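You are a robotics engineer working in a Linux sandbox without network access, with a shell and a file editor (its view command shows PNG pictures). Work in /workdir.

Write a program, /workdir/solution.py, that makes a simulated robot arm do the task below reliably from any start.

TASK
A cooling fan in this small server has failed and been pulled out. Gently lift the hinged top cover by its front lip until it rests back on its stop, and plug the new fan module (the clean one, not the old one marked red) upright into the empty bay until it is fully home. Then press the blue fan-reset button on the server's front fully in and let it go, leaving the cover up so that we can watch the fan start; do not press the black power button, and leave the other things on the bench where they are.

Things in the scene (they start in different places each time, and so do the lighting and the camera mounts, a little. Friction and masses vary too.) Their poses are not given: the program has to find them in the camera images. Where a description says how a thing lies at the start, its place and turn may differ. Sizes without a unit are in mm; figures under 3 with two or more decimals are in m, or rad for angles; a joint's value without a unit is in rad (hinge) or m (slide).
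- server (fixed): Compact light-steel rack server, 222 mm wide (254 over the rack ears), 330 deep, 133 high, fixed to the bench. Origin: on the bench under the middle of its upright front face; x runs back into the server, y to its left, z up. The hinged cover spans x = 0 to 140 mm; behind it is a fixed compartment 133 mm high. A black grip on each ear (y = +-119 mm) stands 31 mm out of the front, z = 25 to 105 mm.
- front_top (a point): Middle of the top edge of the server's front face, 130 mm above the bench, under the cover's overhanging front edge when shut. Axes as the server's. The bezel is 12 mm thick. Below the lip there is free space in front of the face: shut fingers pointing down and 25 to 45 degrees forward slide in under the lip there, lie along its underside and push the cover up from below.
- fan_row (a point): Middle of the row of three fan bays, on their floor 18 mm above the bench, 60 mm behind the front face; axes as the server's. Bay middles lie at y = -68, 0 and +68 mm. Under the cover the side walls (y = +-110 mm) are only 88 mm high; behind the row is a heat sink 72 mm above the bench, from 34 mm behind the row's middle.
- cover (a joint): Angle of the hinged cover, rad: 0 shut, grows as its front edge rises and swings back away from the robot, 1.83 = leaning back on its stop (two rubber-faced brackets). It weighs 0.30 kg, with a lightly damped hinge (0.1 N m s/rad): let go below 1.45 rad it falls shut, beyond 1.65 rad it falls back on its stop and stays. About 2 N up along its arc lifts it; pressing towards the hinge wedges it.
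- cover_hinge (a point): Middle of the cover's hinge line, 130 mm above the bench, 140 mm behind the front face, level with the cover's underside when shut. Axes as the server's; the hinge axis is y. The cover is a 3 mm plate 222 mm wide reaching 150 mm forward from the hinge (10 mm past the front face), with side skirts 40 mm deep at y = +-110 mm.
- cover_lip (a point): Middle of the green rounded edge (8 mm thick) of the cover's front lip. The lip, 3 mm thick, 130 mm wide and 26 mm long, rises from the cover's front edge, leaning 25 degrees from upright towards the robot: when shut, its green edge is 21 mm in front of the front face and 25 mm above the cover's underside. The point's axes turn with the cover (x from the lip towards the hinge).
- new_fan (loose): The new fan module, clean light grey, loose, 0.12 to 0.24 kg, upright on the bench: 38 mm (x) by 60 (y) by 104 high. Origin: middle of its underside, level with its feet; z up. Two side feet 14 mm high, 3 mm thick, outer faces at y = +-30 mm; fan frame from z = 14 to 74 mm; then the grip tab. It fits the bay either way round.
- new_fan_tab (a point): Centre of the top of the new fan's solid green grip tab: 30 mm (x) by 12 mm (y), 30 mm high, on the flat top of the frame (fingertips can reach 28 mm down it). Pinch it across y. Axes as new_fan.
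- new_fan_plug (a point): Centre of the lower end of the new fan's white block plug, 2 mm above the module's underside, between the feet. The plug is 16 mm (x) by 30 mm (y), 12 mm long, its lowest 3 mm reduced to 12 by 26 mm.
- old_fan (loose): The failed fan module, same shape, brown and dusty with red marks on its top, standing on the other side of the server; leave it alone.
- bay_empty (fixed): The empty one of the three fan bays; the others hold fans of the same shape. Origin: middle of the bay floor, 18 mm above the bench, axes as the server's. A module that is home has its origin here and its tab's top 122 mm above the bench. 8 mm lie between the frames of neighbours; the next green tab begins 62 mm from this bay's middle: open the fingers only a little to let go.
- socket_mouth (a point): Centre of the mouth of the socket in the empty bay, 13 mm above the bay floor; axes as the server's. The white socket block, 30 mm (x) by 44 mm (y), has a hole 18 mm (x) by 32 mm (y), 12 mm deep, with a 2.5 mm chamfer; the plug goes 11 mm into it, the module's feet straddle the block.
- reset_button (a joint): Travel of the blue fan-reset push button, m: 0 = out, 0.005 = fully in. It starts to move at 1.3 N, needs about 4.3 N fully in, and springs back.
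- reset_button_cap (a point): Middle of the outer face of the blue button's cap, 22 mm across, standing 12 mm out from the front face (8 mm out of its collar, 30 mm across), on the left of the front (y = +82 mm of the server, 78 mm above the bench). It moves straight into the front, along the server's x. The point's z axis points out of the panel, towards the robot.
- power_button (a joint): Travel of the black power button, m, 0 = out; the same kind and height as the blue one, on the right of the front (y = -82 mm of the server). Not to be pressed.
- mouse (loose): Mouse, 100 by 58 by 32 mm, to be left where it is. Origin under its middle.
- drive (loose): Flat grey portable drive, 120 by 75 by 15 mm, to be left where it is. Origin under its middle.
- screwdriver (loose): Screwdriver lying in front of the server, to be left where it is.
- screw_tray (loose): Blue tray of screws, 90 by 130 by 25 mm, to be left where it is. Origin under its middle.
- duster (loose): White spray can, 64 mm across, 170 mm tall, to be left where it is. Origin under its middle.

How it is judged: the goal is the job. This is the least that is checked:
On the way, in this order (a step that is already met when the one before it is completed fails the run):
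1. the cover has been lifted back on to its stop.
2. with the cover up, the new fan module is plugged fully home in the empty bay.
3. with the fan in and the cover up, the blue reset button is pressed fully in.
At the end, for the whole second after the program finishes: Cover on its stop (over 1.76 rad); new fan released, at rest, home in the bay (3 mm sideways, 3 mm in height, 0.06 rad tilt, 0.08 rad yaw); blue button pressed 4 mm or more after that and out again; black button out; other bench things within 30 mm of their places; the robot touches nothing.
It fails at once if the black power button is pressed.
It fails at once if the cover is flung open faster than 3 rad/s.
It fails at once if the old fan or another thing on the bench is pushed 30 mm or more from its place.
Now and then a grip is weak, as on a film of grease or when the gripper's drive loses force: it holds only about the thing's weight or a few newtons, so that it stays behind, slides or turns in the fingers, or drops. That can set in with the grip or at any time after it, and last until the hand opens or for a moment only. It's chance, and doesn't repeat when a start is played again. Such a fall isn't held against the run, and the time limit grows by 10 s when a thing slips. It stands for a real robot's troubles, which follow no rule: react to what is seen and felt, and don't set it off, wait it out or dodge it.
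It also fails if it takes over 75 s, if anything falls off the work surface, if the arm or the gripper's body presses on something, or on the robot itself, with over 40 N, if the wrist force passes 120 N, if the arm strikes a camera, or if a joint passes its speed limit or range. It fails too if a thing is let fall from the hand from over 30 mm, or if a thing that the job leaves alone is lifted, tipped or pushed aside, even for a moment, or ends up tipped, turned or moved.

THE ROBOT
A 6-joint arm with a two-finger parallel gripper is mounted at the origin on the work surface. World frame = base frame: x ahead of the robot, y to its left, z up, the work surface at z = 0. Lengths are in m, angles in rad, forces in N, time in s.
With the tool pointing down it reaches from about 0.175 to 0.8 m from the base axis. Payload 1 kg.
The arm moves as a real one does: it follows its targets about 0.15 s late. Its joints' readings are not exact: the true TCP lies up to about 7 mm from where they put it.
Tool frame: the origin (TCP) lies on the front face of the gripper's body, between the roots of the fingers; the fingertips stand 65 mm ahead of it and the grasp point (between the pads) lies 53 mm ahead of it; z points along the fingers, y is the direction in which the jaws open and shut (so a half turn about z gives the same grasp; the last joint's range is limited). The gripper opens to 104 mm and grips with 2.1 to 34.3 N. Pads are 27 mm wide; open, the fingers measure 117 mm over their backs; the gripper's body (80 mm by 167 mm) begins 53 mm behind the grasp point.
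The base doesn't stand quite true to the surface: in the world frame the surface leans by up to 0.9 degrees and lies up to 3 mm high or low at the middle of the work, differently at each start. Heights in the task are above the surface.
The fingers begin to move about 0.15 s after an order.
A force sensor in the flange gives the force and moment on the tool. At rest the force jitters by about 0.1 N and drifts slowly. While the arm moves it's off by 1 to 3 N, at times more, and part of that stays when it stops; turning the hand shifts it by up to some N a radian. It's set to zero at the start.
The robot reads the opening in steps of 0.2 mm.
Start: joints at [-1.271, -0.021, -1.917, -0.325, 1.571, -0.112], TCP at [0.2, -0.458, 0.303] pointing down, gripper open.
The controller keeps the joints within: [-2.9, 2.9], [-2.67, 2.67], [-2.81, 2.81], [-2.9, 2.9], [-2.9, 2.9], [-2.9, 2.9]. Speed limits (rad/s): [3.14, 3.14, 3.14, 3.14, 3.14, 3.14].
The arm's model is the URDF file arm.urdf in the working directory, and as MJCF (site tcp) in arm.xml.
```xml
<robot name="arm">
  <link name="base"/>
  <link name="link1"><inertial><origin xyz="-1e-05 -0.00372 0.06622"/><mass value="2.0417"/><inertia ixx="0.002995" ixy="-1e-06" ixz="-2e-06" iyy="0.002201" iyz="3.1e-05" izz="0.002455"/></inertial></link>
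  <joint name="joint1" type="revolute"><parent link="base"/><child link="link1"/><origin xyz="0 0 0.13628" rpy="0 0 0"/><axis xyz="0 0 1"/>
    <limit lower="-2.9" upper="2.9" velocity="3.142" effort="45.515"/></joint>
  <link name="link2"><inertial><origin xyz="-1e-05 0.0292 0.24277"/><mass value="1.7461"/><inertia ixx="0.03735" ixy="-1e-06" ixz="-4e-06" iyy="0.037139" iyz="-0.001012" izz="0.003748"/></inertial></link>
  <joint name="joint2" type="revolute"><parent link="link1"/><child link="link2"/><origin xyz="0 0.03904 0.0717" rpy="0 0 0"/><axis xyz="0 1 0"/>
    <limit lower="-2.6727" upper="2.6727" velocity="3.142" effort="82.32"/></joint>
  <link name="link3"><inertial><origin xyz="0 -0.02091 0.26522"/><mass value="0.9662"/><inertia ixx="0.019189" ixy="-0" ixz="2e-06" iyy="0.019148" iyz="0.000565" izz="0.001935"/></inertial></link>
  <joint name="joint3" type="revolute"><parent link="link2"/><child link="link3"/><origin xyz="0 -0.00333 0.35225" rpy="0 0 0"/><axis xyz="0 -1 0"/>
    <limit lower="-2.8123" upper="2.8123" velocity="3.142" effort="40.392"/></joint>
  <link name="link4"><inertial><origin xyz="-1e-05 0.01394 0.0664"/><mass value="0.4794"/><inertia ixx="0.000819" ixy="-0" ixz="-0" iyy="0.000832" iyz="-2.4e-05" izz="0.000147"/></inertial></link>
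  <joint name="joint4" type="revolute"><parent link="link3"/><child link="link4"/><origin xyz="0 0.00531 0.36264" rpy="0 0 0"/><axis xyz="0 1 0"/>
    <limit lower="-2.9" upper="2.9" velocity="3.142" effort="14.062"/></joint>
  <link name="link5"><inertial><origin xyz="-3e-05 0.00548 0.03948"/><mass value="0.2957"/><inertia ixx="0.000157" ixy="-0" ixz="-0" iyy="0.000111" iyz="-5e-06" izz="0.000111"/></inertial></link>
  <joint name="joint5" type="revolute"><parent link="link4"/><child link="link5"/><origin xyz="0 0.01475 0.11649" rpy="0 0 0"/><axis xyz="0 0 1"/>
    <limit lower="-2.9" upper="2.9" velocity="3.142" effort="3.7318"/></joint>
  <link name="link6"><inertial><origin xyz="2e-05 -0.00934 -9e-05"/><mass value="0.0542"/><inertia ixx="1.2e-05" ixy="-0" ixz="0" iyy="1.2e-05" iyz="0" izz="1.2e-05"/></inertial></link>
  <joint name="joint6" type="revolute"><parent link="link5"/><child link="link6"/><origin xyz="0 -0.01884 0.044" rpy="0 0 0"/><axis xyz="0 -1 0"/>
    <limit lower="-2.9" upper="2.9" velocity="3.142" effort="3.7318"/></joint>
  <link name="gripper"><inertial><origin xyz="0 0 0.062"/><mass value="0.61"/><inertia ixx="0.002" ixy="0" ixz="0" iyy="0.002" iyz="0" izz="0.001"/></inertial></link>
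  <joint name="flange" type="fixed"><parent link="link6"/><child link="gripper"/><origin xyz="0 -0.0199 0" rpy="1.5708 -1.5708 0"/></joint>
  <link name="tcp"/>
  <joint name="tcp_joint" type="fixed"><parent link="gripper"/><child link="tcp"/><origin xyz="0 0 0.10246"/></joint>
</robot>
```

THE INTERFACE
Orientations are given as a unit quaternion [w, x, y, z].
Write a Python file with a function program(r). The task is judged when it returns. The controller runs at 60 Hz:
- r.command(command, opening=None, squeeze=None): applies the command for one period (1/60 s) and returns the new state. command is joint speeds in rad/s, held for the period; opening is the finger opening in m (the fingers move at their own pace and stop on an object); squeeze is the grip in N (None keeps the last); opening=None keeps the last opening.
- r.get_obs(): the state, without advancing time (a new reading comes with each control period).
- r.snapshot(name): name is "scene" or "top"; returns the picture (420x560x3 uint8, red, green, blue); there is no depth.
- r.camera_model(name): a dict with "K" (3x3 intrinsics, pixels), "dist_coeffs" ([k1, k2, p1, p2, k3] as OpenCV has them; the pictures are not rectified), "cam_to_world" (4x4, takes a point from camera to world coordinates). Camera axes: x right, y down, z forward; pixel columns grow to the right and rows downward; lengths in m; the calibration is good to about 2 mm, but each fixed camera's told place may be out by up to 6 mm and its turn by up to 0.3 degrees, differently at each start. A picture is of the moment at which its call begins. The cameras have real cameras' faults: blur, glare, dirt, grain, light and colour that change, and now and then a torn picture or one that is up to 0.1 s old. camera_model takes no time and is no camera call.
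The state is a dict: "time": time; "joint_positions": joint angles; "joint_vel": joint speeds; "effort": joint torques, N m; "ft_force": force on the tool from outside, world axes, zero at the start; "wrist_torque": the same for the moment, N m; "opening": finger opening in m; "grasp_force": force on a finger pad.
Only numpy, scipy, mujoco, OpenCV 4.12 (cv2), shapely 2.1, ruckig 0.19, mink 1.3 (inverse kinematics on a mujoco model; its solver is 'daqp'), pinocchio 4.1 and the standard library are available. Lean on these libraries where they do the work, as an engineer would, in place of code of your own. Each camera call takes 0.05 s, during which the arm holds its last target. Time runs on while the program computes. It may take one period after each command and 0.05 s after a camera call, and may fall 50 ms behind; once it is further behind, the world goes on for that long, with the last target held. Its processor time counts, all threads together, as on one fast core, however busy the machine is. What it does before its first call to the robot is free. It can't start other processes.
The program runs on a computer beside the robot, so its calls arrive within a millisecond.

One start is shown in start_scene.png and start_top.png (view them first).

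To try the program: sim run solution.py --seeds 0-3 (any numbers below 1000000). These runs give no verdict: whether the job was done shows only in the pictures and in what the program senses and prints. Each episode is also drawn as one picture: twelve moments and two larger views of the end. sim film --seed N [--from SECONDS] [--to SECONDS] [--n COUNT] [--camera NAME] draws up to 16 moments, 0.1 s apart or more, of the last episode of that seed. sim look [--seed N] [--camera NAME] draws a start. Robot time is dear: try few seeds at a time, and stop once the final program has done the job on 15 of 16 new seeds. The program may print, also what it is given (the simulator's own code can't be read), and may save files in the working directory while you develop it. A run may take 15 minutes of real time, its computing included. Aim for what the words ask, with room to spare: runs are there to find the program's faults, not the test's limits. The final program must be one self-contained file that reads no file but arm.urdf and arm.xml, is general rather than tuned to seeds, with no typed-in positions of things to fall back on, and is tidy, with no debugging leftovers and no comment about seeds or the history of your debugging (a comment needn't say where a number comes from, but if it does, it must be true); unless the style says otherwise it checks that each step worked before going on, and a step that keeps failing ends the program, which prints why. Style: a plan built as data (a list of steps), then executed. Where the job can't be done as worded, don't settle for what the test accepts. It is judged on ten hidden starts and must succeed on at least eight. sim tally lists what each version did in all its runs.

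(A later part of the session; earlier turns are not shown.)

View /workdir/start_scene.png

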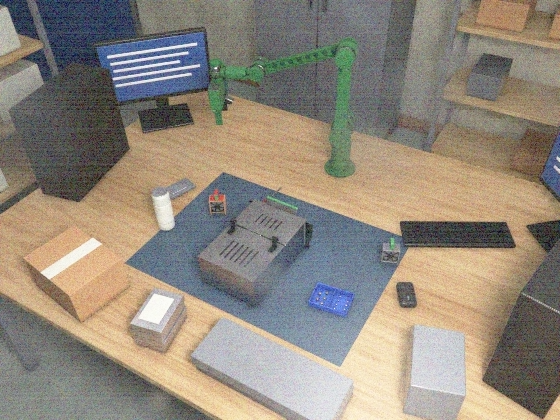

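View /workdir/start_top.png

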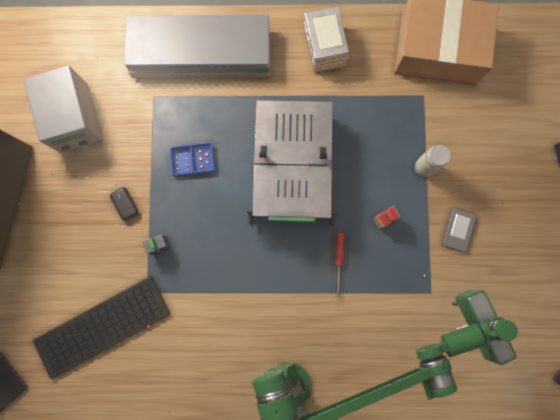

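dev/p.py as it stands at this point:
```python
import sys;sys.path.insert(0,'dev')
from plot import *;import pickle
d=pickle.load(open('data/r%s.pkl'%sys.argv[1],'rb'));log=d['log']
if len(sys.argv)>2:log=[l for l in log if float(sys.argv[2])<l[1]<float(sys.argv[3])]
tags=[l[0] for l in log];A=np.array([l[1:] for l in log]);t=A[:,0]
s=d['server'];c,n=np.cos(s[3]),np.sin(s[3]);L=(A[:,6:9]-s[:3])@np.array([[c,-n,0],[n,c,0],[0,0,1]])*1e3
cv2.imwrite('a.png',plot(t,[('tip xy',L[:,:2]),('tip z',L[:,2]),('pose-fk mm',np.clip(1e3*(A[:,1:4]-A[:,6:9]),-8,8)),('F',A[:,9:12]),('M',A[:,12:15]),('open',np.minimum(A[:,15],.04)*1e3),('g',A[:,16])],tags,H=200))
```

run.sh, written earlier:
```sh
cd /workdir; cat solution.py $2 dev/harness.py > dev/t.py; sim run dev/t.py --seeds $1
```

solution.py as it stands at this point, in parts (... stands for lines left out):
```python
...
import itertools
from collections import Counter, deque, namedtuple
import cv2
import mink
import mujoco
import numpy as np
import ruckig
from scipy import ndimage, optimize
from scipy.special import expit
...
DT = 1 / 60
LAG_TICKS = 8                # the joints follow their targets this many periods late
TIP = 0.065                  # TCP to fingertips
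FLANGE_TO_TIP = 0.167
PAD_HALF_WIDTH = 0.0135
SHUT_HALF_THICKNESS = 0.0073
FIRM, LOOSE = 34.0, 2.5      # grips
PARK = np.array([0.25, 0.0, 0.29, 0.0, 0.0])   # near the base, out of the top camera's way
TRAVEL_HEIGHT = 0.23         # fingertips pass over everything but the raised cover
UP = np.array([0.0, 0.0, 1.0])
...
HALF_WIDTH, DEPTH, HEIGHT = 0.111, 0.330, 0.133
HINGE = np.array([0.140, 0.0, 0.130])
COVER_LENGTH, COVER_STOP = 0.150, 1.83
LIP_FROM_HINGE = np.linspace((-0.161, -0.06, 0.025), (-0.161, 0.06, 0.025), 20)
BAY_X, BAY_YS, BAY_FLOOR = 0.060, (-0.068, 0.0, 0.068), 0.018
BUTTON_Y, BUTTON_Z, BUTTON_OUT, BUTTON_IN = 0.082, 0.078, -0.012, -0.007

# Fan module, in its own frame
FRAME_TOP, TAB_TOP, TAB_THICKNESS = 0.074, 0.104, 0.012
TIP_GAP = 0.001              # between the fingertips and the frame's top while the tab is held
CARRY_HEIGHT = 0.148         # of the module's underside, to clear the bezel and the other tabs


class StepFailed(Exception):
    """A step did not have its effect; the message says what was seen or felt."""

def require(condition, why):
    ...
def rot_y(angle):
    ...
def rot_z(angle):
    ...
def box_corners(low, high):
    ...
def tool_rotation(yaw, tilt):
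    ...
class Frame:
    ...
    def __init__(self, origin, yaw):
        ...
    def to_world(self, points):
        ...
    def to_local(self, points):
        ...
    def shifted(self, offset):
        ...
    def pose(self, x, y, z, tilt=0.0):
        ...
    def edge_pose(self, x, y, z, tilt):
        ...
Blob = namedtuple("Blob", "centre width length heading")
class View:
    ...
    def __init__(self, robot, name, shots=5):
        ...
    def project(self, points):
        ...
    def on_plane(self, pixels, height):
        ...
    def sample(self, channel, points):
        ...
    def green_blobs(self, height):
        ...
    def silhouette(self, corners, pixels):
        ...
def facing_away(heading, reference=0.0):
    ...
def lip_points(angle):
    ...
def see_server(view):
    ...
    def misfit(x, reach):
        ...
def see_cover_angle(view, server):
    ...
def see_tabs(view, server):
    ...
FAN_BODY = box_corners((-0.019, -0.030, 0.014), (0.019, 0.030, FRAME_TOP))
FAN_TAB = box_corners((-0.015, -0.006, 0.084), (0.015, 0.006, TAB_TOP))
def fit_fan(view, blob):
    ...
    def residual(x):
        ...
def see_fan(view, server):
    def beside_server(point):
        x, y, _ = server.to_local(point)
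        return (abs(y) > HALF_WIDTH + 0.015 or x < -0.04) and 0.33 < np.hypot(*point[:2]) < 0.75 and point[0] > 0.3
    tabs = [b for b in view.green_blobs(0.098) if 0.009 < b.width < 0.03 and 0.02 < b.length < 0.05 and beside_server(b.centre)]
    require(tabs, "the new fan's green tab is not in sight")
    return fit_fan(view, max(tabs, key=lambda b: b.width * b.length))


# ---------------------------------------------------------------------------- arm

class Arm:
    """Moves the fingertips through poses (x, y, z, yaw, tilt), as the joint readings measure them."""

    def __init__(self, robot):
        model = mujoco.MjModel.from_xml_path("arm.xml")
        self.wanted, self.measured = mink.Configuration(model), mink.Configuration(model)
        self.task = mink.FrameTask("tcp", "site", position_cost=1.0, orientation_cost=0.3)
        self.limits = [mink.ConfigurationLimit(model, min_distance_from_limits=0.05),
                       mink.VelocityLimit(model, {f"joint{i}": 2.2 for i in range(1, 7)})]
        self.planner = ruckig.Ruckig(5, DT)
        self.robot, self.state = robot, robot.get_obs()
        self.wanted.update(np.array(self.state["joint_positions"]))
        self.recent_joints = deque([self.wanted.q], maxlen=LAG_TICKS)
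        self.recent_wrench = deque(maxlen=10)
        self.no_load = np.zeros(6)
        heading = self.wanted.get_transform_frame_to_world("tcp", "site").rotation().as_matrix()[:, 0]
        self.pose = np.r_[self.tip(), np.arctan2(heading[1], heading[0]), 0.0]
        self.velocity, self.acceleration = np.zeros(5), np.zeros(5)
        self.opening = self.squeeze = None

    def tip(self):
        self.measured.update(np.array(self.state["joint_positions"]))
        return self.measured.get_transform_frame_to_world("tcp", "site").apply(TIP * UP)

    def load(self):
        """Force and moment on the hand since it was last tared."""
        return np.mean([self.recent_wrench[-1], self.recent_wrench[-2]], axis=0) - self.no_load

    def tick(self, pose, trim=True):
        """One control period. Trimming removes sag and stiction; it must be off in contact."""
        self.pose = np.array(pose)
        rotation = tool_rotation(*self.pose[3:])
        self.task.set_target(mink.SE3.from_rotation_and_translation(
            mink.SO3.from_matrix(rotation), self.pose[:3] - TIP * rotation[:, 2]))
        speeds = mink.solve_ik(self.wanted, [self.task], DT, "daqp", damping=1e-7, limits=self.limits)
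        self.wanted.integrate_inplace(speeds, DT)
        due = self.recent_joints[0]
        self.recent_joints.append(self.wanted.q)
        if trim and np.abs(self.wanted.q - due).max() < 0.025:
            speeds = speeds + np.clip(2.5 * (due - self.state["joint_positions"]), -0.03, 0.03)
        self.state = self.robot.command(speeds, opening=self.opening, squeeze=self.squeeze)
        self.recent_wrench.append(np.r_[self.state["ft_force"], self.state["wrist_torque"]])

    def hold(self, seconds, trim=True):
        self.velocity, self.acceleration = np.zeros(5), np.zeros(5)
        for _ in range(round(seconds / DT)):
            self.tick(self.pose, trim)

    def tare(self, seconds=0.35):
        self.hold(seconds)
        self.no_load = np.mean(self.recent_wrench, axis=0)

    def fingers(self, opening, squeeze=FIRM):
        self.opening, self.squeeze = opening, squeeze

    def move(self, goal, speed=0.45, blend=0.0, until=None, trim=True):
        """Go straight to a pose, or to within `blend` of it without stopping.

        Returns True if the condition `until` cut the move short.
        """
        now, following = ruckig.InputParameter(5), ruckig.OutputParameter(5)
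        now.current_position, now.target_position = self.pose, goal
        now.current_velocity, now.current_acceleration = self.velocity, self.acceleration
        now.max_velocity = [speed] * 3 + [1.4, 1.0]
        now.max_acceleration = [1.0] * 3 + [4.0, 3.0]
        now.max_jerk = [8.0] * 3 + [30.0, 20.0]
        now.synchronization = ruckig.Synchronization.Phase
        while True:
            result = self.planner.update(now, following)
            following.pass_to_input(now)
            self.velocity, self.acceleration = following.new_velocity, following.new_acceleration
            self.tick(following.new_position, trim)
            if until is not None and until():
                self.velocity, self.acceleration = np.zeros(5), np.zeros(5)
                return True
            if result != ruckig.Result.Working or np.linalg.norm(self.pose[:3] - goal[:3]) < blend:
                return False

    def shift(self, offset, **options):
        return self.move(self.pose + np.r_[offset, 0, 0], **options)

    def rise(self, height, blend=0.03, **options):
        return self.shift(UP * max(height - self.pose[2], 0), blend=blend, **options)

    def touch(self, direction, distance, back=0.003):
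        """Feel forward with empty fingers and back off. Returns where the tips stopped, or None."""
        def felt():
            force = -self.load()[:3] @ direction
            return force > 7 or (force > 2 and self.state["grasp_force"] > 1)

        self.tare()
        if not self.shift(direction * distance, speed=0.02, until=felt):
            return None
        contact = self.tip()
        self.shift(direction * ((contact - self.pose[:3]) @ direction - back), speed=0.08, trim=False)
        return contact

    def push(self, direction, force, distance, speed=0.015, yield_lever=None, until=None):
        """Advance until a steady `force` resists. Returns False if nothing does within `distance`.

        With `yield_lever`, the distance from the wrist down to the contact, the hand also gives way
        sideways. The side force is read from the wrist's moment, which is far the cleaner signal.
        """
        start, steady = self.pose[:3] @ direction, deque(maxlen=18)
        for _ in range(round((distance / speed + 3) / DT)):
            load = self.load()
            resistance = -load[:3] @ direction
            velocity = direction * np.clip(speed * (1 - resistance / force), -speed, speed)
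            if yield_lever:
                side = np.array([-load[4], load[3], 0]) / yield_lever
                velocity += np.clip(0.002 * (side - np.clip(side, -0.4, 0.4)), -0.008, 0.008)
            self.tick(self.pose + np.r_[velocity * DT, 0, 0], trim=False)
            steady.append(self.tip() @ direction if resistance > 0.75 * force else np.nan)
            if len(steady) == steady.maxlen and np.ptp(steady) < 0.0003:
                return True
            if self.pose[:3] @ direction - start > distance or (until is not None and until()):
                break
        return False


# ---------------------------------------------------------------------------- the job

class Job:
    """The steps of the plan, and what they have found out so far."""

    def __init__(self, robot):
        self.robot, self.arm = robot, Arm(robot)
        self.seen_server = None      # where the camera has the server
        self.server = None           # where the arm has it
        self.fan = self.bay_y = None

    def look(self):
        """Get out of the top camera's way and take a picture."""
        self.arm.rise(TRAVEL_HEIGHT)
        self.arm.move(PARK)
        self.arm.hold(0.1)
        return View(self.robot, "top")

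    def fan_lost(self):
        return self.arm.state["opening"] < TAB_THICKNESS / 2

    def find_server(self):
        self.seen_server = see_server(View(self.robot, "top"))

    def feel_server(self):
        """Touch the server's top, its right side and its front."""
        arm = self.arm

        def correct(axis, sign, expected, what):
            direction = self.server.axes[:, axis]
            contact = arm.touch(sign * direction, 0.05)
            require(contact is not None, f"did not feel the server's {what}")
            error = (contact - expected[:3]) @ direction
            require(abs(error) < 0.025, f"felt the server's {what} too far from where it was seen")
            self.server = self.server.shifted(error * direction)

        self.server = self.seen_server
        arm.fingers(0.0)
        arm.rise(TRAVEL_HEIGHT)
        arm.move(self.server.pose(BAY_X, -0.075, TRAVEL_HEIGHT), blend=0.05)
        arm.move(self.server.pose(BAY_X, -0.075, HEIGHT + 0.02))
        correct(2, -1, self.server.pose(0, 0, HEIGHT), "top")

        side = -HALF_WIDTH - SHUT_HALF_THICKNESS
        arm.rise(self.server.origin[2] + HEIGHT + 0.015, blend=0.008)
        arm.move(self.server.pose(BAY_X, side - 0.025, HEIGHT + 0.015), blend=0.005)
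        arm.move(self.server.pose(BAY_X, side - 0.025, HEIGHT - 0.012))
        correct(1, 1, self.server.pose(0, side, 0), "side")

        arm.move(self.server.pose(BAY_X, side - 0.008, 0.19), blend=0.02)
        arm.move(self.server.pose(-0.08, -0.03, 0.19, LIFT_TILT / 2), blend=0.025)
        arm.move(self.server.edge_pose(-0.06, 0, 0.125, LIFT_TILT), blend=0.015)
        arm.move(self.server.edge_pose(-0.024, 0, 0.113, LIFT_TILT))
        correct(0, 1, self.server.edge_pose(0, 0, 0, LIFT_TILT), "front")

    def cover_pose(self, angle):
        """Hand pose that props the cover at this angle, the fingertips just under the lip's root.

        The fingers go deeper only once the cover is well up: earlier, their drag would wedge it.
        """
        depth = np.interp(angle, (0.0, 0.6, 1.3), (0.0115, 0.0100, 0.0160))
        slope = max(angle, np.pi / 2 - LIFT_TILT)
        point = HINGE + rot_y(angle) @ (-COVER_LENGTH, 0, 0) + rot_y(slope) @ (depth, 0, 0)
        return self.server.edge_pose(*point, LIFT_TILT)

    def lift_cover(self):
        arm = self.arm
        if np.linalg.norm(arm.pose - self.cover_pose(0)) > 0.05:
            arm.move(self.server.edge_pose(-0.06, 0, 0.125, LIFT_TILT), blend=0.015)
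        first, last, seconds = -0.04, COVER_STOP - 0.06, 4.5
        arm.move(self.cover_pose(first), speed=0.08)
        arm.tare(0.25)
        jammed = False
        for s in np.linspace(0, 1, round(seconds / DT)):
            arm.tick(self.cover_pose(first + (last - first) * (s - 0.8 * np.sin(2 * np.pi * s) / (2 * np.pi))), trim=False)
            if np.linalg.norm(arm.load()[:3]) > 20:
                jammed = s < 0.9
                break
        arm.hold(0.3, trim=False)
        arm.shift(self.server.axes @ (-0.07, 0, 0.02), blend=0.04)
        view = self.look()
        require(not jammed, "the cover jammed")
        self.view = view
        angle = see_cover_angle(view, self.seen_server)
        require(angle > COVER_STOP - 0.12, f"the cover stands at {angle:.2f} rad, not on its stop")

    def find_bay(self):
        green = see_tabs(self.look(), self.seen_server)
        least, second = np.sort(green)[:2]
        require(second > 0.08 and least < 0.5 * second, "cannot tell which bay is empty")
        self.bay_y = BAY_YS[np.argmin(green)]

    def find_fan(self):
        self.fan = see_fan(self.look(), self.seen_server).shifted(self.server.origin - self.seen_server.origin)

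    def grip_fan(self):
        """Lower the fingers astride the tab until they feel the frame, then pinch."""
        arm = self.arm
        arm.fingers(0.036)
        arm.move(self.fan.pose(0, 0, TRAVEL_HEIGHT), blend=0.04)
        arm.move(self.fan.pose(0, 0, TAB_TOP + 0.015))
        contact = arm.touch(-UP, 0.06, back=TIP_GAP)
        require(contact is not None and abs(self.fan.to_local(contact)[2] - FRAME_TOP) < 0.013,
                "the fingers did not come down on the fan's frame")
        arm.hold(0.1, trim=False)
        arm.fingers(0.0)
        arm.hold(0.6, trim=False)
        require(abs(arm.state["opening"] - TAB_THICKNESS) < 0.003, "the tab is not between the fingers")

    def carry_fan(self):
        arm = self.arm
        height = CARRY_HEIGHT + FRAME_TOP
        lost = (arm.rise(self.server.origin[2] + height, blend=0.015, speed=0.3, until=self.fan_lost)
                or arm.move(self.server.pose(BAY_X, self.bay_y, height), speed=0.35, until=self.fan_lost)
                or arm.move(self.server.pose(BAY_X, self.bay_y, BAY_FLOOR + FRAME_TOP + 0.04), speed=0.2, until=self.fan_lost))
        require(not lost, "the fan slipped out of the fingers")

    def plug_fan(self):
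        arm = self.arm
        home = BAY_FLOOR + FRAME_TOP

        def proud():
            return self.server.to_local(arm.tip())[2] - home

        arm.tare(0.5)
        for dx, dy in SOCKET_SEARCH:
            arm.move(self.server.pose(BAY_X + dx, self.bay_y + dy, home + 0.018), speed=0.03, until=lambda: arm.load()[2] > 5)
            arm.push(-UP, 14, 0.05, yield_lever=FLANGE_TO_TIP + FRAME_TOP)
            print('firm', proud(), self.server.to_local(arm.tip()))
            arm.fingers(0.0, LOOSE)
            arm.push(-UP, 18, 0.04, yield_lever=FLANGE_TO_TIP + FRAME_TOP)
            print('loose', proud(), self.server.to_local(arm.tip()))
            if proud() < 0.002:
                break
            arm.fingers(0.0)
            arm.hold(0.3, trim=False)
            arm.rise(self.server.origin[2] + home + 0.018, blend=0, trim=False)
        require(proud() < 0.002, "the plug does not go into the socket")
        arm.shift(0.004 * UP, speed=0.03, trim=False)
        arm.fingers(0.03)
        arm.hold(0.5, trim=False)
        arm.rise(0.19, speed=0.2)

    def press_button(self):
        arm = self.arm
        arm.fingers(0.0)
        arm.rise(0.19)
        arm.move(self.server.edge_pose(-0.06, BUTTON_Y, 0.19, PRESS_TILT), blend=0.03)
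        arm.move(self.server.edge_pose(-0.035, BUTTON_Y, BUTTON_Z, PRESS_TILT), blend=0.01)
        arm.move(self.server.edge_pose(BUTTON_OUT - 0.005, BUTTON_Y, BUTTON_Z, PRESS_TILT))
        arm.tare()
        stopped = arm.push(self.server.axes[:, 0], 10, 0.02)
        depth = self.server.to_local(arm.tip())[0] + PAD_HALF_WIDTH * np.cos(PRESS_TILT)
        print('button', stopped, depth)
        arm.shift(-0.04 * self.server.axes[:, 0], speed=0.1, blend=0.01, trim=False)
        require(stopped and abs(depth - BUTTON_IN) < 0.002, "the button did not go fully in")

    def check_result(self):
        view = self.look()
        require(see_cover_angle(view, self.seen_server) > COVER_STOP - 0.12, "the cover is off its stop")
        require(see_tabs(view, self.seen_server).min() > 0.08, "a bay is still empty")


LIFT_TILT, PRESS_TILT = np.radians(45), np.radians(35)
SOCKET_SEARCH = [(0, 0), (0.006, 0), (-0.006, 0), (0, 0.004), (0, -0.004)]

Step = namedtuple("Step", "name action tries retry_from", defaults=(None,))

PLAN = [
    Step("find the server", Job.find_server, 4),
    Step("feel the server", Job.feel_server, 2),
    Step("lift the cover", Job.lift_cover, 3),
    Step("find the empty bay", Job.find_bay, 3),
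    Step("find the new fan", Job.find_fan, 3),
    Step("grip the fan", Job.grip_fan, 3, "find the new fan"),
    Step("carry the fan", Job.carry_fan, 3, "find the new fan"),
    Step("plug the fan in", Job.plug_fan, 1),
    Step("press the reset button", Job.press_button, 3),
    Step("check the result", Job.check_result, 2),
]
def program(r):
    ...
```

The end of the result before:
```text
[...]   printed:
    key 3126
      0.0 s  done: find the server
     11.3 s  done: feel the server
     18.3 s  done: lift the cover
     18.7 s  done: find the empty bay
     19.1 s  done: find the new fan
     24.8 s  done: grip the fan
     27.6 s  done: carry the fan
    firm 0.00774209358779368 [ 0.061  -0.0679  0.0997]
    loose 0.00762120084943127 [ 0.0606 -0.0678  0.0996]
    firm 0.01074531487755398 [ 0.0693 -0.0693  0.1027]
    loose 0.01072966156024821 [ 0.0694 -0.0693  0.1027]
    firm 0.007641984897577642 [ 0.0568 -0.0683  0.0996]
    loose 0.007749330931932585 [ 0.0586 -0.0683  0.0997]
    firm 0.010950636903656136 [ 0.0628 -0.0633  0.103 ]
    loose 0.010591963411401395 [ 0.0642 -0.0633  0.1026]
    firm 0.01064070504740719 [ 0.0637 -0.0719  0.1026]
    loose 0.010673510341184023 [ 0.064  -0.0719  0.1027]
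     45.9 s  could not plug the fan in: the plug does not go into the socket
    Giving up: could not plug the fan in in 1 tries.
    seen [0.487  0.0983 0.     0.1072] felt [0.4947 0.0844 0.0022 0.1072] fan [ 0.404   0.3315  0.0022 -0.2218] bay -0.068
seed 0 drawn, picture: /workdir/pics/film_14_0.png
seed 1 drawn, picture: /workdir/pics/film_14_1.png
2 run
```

```bash
cd /workdir; python dev/p.py 3126 21 40; cp a.png b.png; python dev/p.py 3103 10 36
```

View /workdir/a.png

View /workdir/b.png

View /workdir/pics/film_14_1.png

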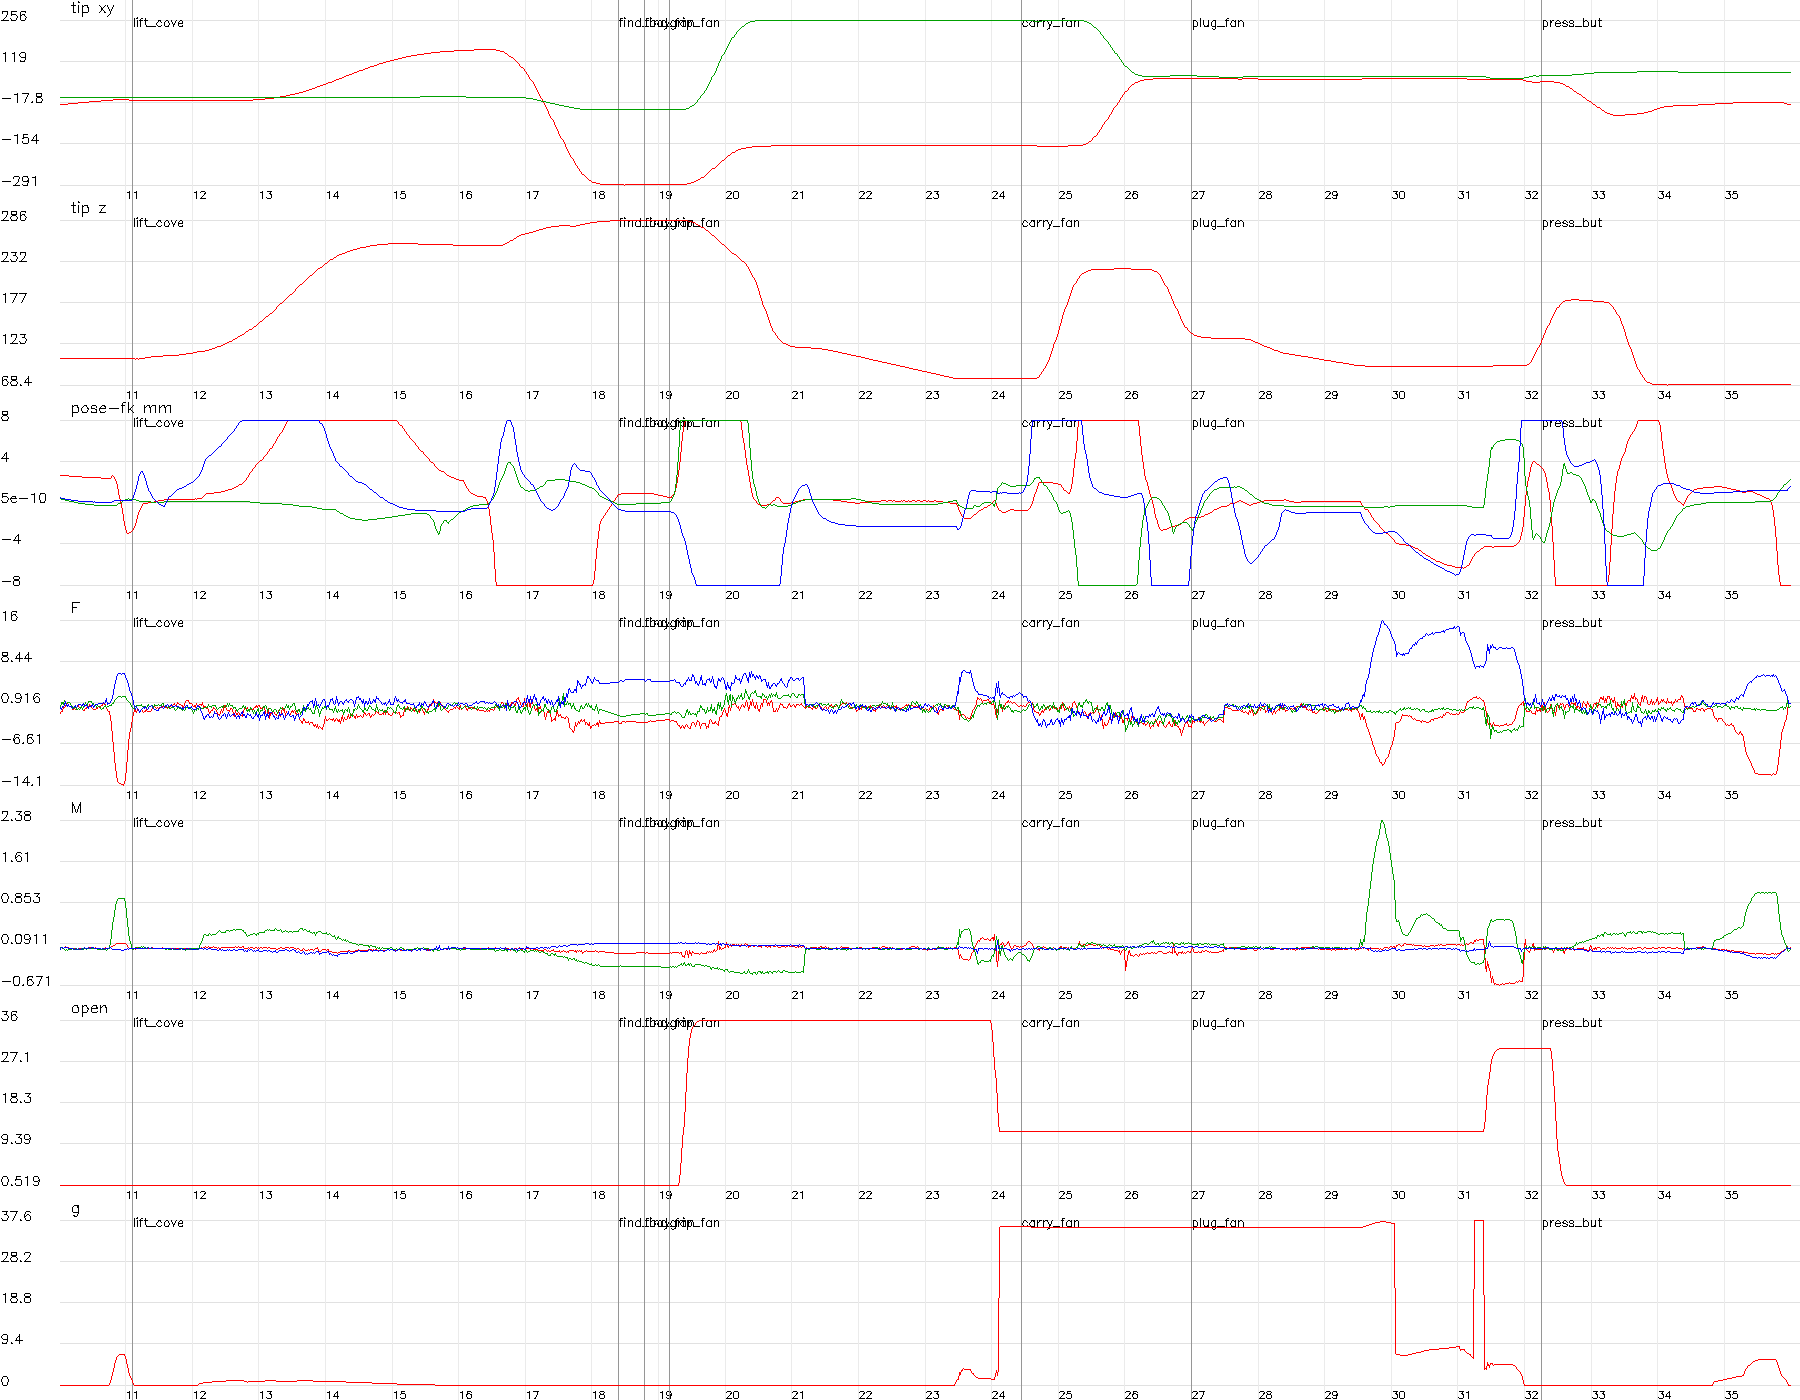

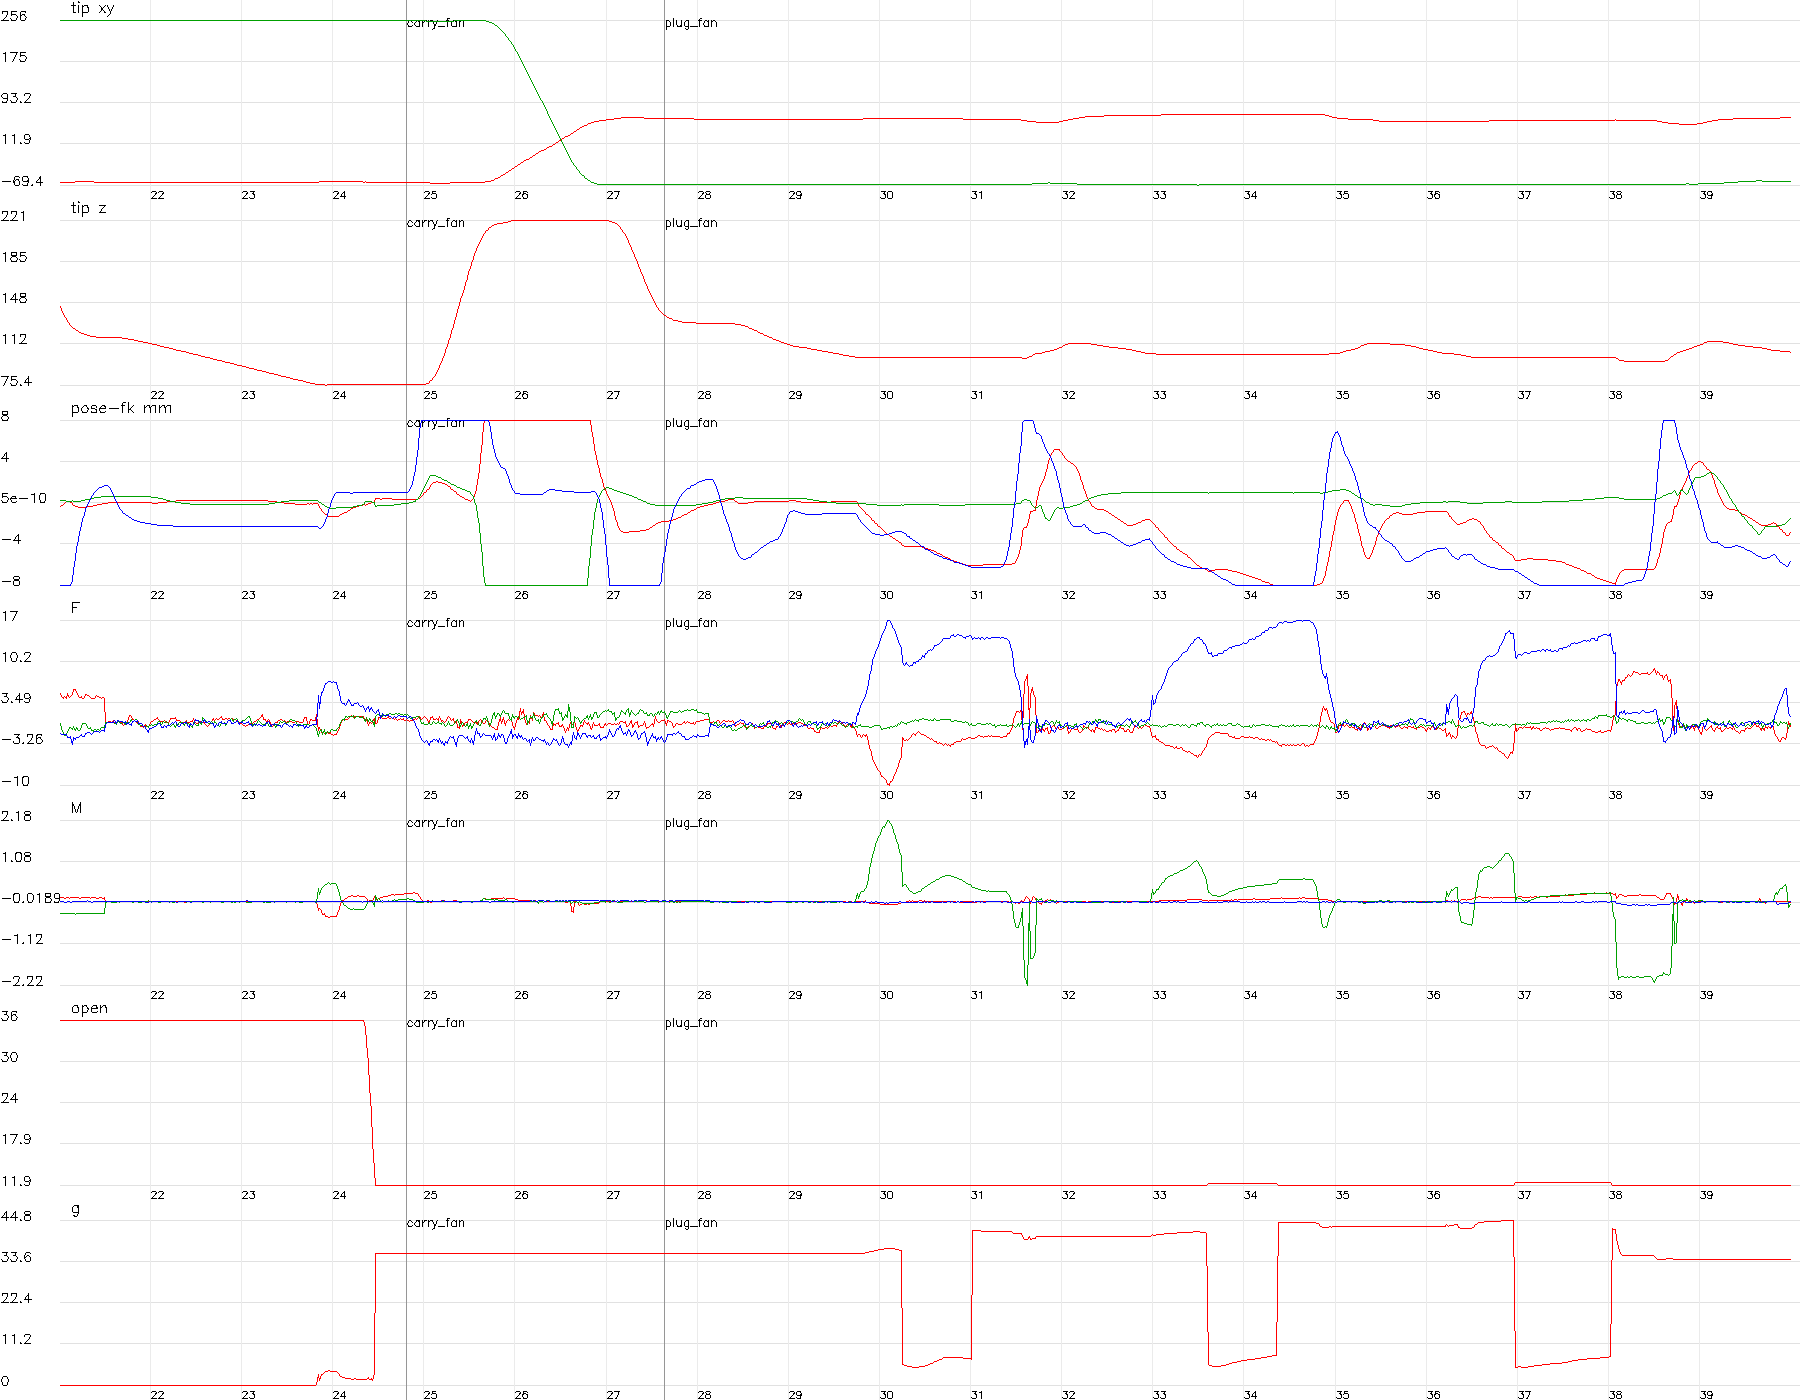

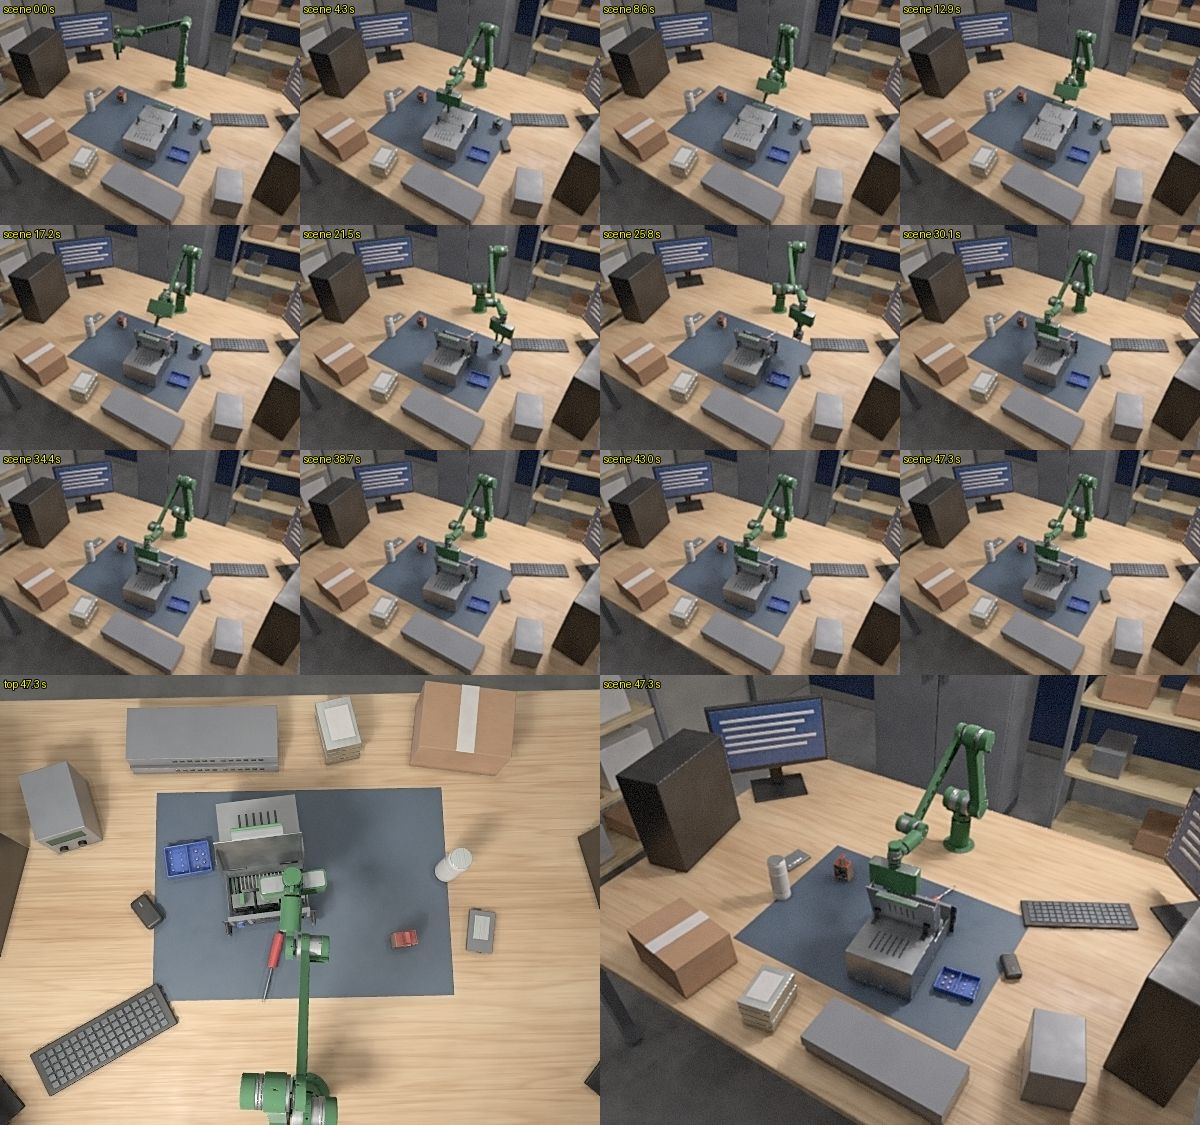

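```bash
cd /workdir; python - <<'E'
s=open('solution.py').read()
def rep(a,b,new):
    global s
    i=s.index(a);j=s.index(b,i);s=s[:i]+new+s[j:]
rep('    def touch(self','# ---------------------------------------------------------------------------- the job','''    def side_force(self, reach):
        """Level force at `reach` below the fingertips, from the wrist's moment (the cleaner signal)."""
        moment = self.load()[3:]
        return np.array([-moment[1], moment[0], 0]) / (FLANGE_TO_TIP + reach)

    def touch(self, direction, distance, back=0.003, felt=None):
        """Feel forward and back off. Returns where the fingertips stopped, or None."""
        def fingers_felt():
            force = -self.load()[:3] @ direction
            return force > 7 or (force > 2 and self.state["grasp_force"] > 1)

        self.tare()
        if not self.shift(direction * distance, speed=0.02, until=felt or fingers_felt):
            return None
        contact = self.tip()
        self.shift(direction * ((contact - self.pose[:3]) @ direction - back), speed=0.08, trim=False)
        return contact

    def lean(self, direction, force, sideways=np.zeros(3)):
        """One period of advancing until `force` resists. Returns the resistance."""
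        resistance = -self.load()[:3] @ direction
        advance = np.clip(0.003 * (force - resistance), -0.018, 0.018)
        self.tick(self.pose + np.r_[(direction * advance + sideways) * DT, 0, 0], trim=False)
        return resistance

    def push(self, direction, force, distance, sideways=lambda: np.zeros(3)):
        """Advance until `force` steadily resists. Returns False if nothing does within `distance`."""
        start, steady = self.pose[:3] @ direction, deque(maxlen=15)
        for _ in range(round(5 / DT)):
            resistance = self.lean(direction, force, sideways())
            steady.append(self.tip() @ direction if resistance > 0.7 * force else np.nan)
            if len(steady) == steady.maxlen and np.ptp(steady) < 0.0003:
                return True
            if self.pose[:3] @ direction - start > distance:
                break
        return False

    def relax(self):
        """Take the target back to where the hand is, which lets go of any strain."""
        self.move(np.r_[self.tip(), self.pose[3:]], speed=0.05, trim=False)


''')
rep('    def carry_fan','    def press_button','''    def carry(self, pose, **options):
        require(not self.arm.move(pose, until=self.fan_lost, **options), "the fan slipped out of the fingers")

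    def carry_fan(self):
        over_bay = self.server.pose(BAY_X - 0.015, self.bay_y, CARRY_HEIGHT + FRAME_TOP)
        self.carry(np.r_[self.arm.pose[:2], over_bay[2], self.arm.pose[3:]], speed=0.3, blend=0.015)
        self.carry(over_bay, speed=0.35, blend=0.005)

    def feel_fan(self):
        """Touch the bezel's inside with the fan, which shows how far forward it sits in the fingers."""
        arm, forward, depth = self.arm, self.server.axes[:, 0], 0.045
        self.carry(self.server.pose(BAY_X - 0.015, self.bay_y, HINGE[2] - depth + FRAME_TOP), speed=0.2)
        contact = arm.touch(-forward, 0.03, felt=lambda: arm.side_force(FRAME_TOP - depth) @ forward > 1.2)
        require(not self.fan_lost(), "the fan slipped out of the fingers")
        self.grip_x = 0.0 if contact is None else self.server.to_local(contact)[0] - BEZEL - FAN_HALF_DEPTH
        print('grip_x', self.grip_x)

    def proud(self):
        """At most this much is lacking for the fan to be home, as the fingertips are above its frame."""
        return self.server.to_local(self.arm.tip())[2] - BAY_FLOOR - FRAME_TOP

    def give_way(self):
        """Level velocity that eases the side force on the plug."""
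        force = self.arm.side_force(FRAME_TOP)
        return np.clip(0.002 * (force - np.clip(force, -0.3, 0.3)), -0.008, 0.008)

    def spiral(self, seconds=5.0, turn_rate=6.0):
        """Rub the plug over the socket in widening circles until it drops in."""
        times = np.arange(0, seconds, DT)
        radius = 0.001 + 0.007 * times / seconds
        path = np.c_[radius * np.sin(turn_rate * times), 0.7 * radius * np.cos(turn_rate * times), 0 * times]
        for velocity in np.gradient(path, DT, axis=0) @ self.server.axes.T:
            self.arm.lean(-UP, 3.5, velocity + self.give_way())
            if self.proud() < 0.004 or self.fan_lost():
                return

    def plug_fan(self):
        arm = self.arm
        above = self.server.pose(BAY_X + self.grip_x, self.bay_y, BAY_FLOOR + FRAME_TOP + 0.04)
        self.carry(above + np.r_[0.01 * UP, 0, 0], speed=0.2, blend=0.01)
        self.carry(above, speed=0.2)
        arm.tare(0.4)
        arm.shift(-0.024 * UP, speed=0.03, blend=0.002, until=lambda: arm.load()[2] > 4)
        arm.push(-UP, 5, 0.05, self.give_way)
        print('first', self.proud(), self.server.to_local(arm.tip()))
        if self.proud() > HOME_MARGIN:
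            self.spiral()
            print('spiral', self.proud(), self.server.to_local(arm.tip()))
        arm.fingers(0.0, LOOSE)
        arm.push(-UP, 10, 0.04, self.give_way)
        print('loose', self.proud(), self.server.to_local(arm.tip()))
        require(self.proud() < HOME_MARGIN, "the plug does not go into the socket")
        arm.relax()
        arm.fingers(0.03)
        arm.hold(0.4, trim=False)
        arm.rise(0.19, speed=0.2)

''')
s=s.replace('BAY_X, -0.075,','BAY_X, 0,').replace('TIP_GAP = 0.001 ','TIP_GAP = 0.0015')
s=s.replace('SOCKET_SEARCH = [(0, 0), (0.006, 0), (-0.006, 0), (0, 0.004), (0, -0.004)]','HOME_MARGIN, BEZEL, FAN_HALF_DEPTH = 0.003, 0.012, 0.019')
s=s.replace('    Step("plug the','    Step("feel how the fan sits", Job.feel_fan, 3, "find the new fan"),\n    Step("plug the')
open('solution.py','w').write(s)
E
bash dev/run.sh 1-4 | grep -v done:
```

```text
seed 1: ran (41.54 s, 0.19 s of it while the program computed)
  peaks (forces smoothed over 0.04 s; joint_speed as a share of its limit): {'wrist_N': 18.12, 'joint_speed': 0.71}
  printed:
    key 3126
    grip_x -0.0013860809626048617
    first -0.00010848202783200755 [ 0.0591 -0.0689  0.0919]
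    loose -0.00015175731279679083 [ 0.0589 -0.0689  0.0918]
    button True -0.00621635287886718
    seen [0.487  0.0983 0.     0.1072] felt [0.4947 0.0844 0.0022 0.1072] fan [ 0.404   0.3315  0.0022 -0.223 ] bay -0.068
seed 2: ran (40.4 s, 0.08 s of it while the program computed)
  peaks (forces smoothed over 0.04 s; joint_speed as a share of its limit): {'wrist_N': 18.53, 'joint_speed': 0.71}
  printed:
    key 2995
    grip_x 0.0018322972994956055
    first -0.0006235762282771617 [ 0.0629 -0.0683  0.0914]
    loose -0.000896776138738592 [ 0.0633 -0.0688  0.0911]
    button True -0.006190831073451879
    seen [ 0.5242 -0.0552  0.     -0.1047] felt [ 0.5185 -0.0616  0.0017 -0.1047] fan [ 0.511  -0.2504  0.0017 -0.1135] bay -0.068
seed 3: ran (42.48 s, 0.14 s of it while the program computed)
  peaks (forces smoothed over 0.04 s; joint_speed as a share of its limit): {'wrist_N': 18.56, 'joint_speed': 0.71}
  printed:
    key 2925
    grip_x -0.0008630734900019962
    first -6.036543614945655e-06 [ 0.0608 -0.0007  0.092 ]
    loose -9.064010806900114e-05 [ 0.0615 -0.0008  0.0919]
    button True -0.005127946986455743
    seen [ 0.5632 -0.0578  0.      0.02  ] felt [ 0.5641 -0.058   0.0019  0.02  ] fan [ 0.4299  0.3533  0.0019 -0.5127] bay 0.0
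seed 4: ran (42.19 s, 0.19 s of it while the program computed)
  peaks (forces smoothed over 0.04 s; joint_speed as a share of its limit): {'wrist_N': 18.7, 'joint_speed': 0.71}
  printed:
    key 3078
    grip_x -0.0007987700994395198
    first 0.003136311914112122 [ 0.06   -0.068   0.0951]
    spiral 0.003135844599617854 [ 0.06   -0.068   0.0951]
    loose 0.00010895886192796578 [ 0.0598 -0.0679  0.0921]
    button True -0.006458677758562065
    seen [ 0.5307 -0.0137  0.     -0.106 ] felt [ 0.5384 -0.0172  0.0053 -0.106 ] fan [0.5491 0.2905 0.0053 0.3312] bay -0.068
seed 1 drawn, picture: /workdir/pics/film_18_1.png
seed 2 drawn, picture: /workdir/pics/film_18_2.png
seed 3 drawn, picture: /workdir/pics/film_18_3.png
seed 4 drawn, picture: /workdir/pics/film_18_4.png
4 run
```

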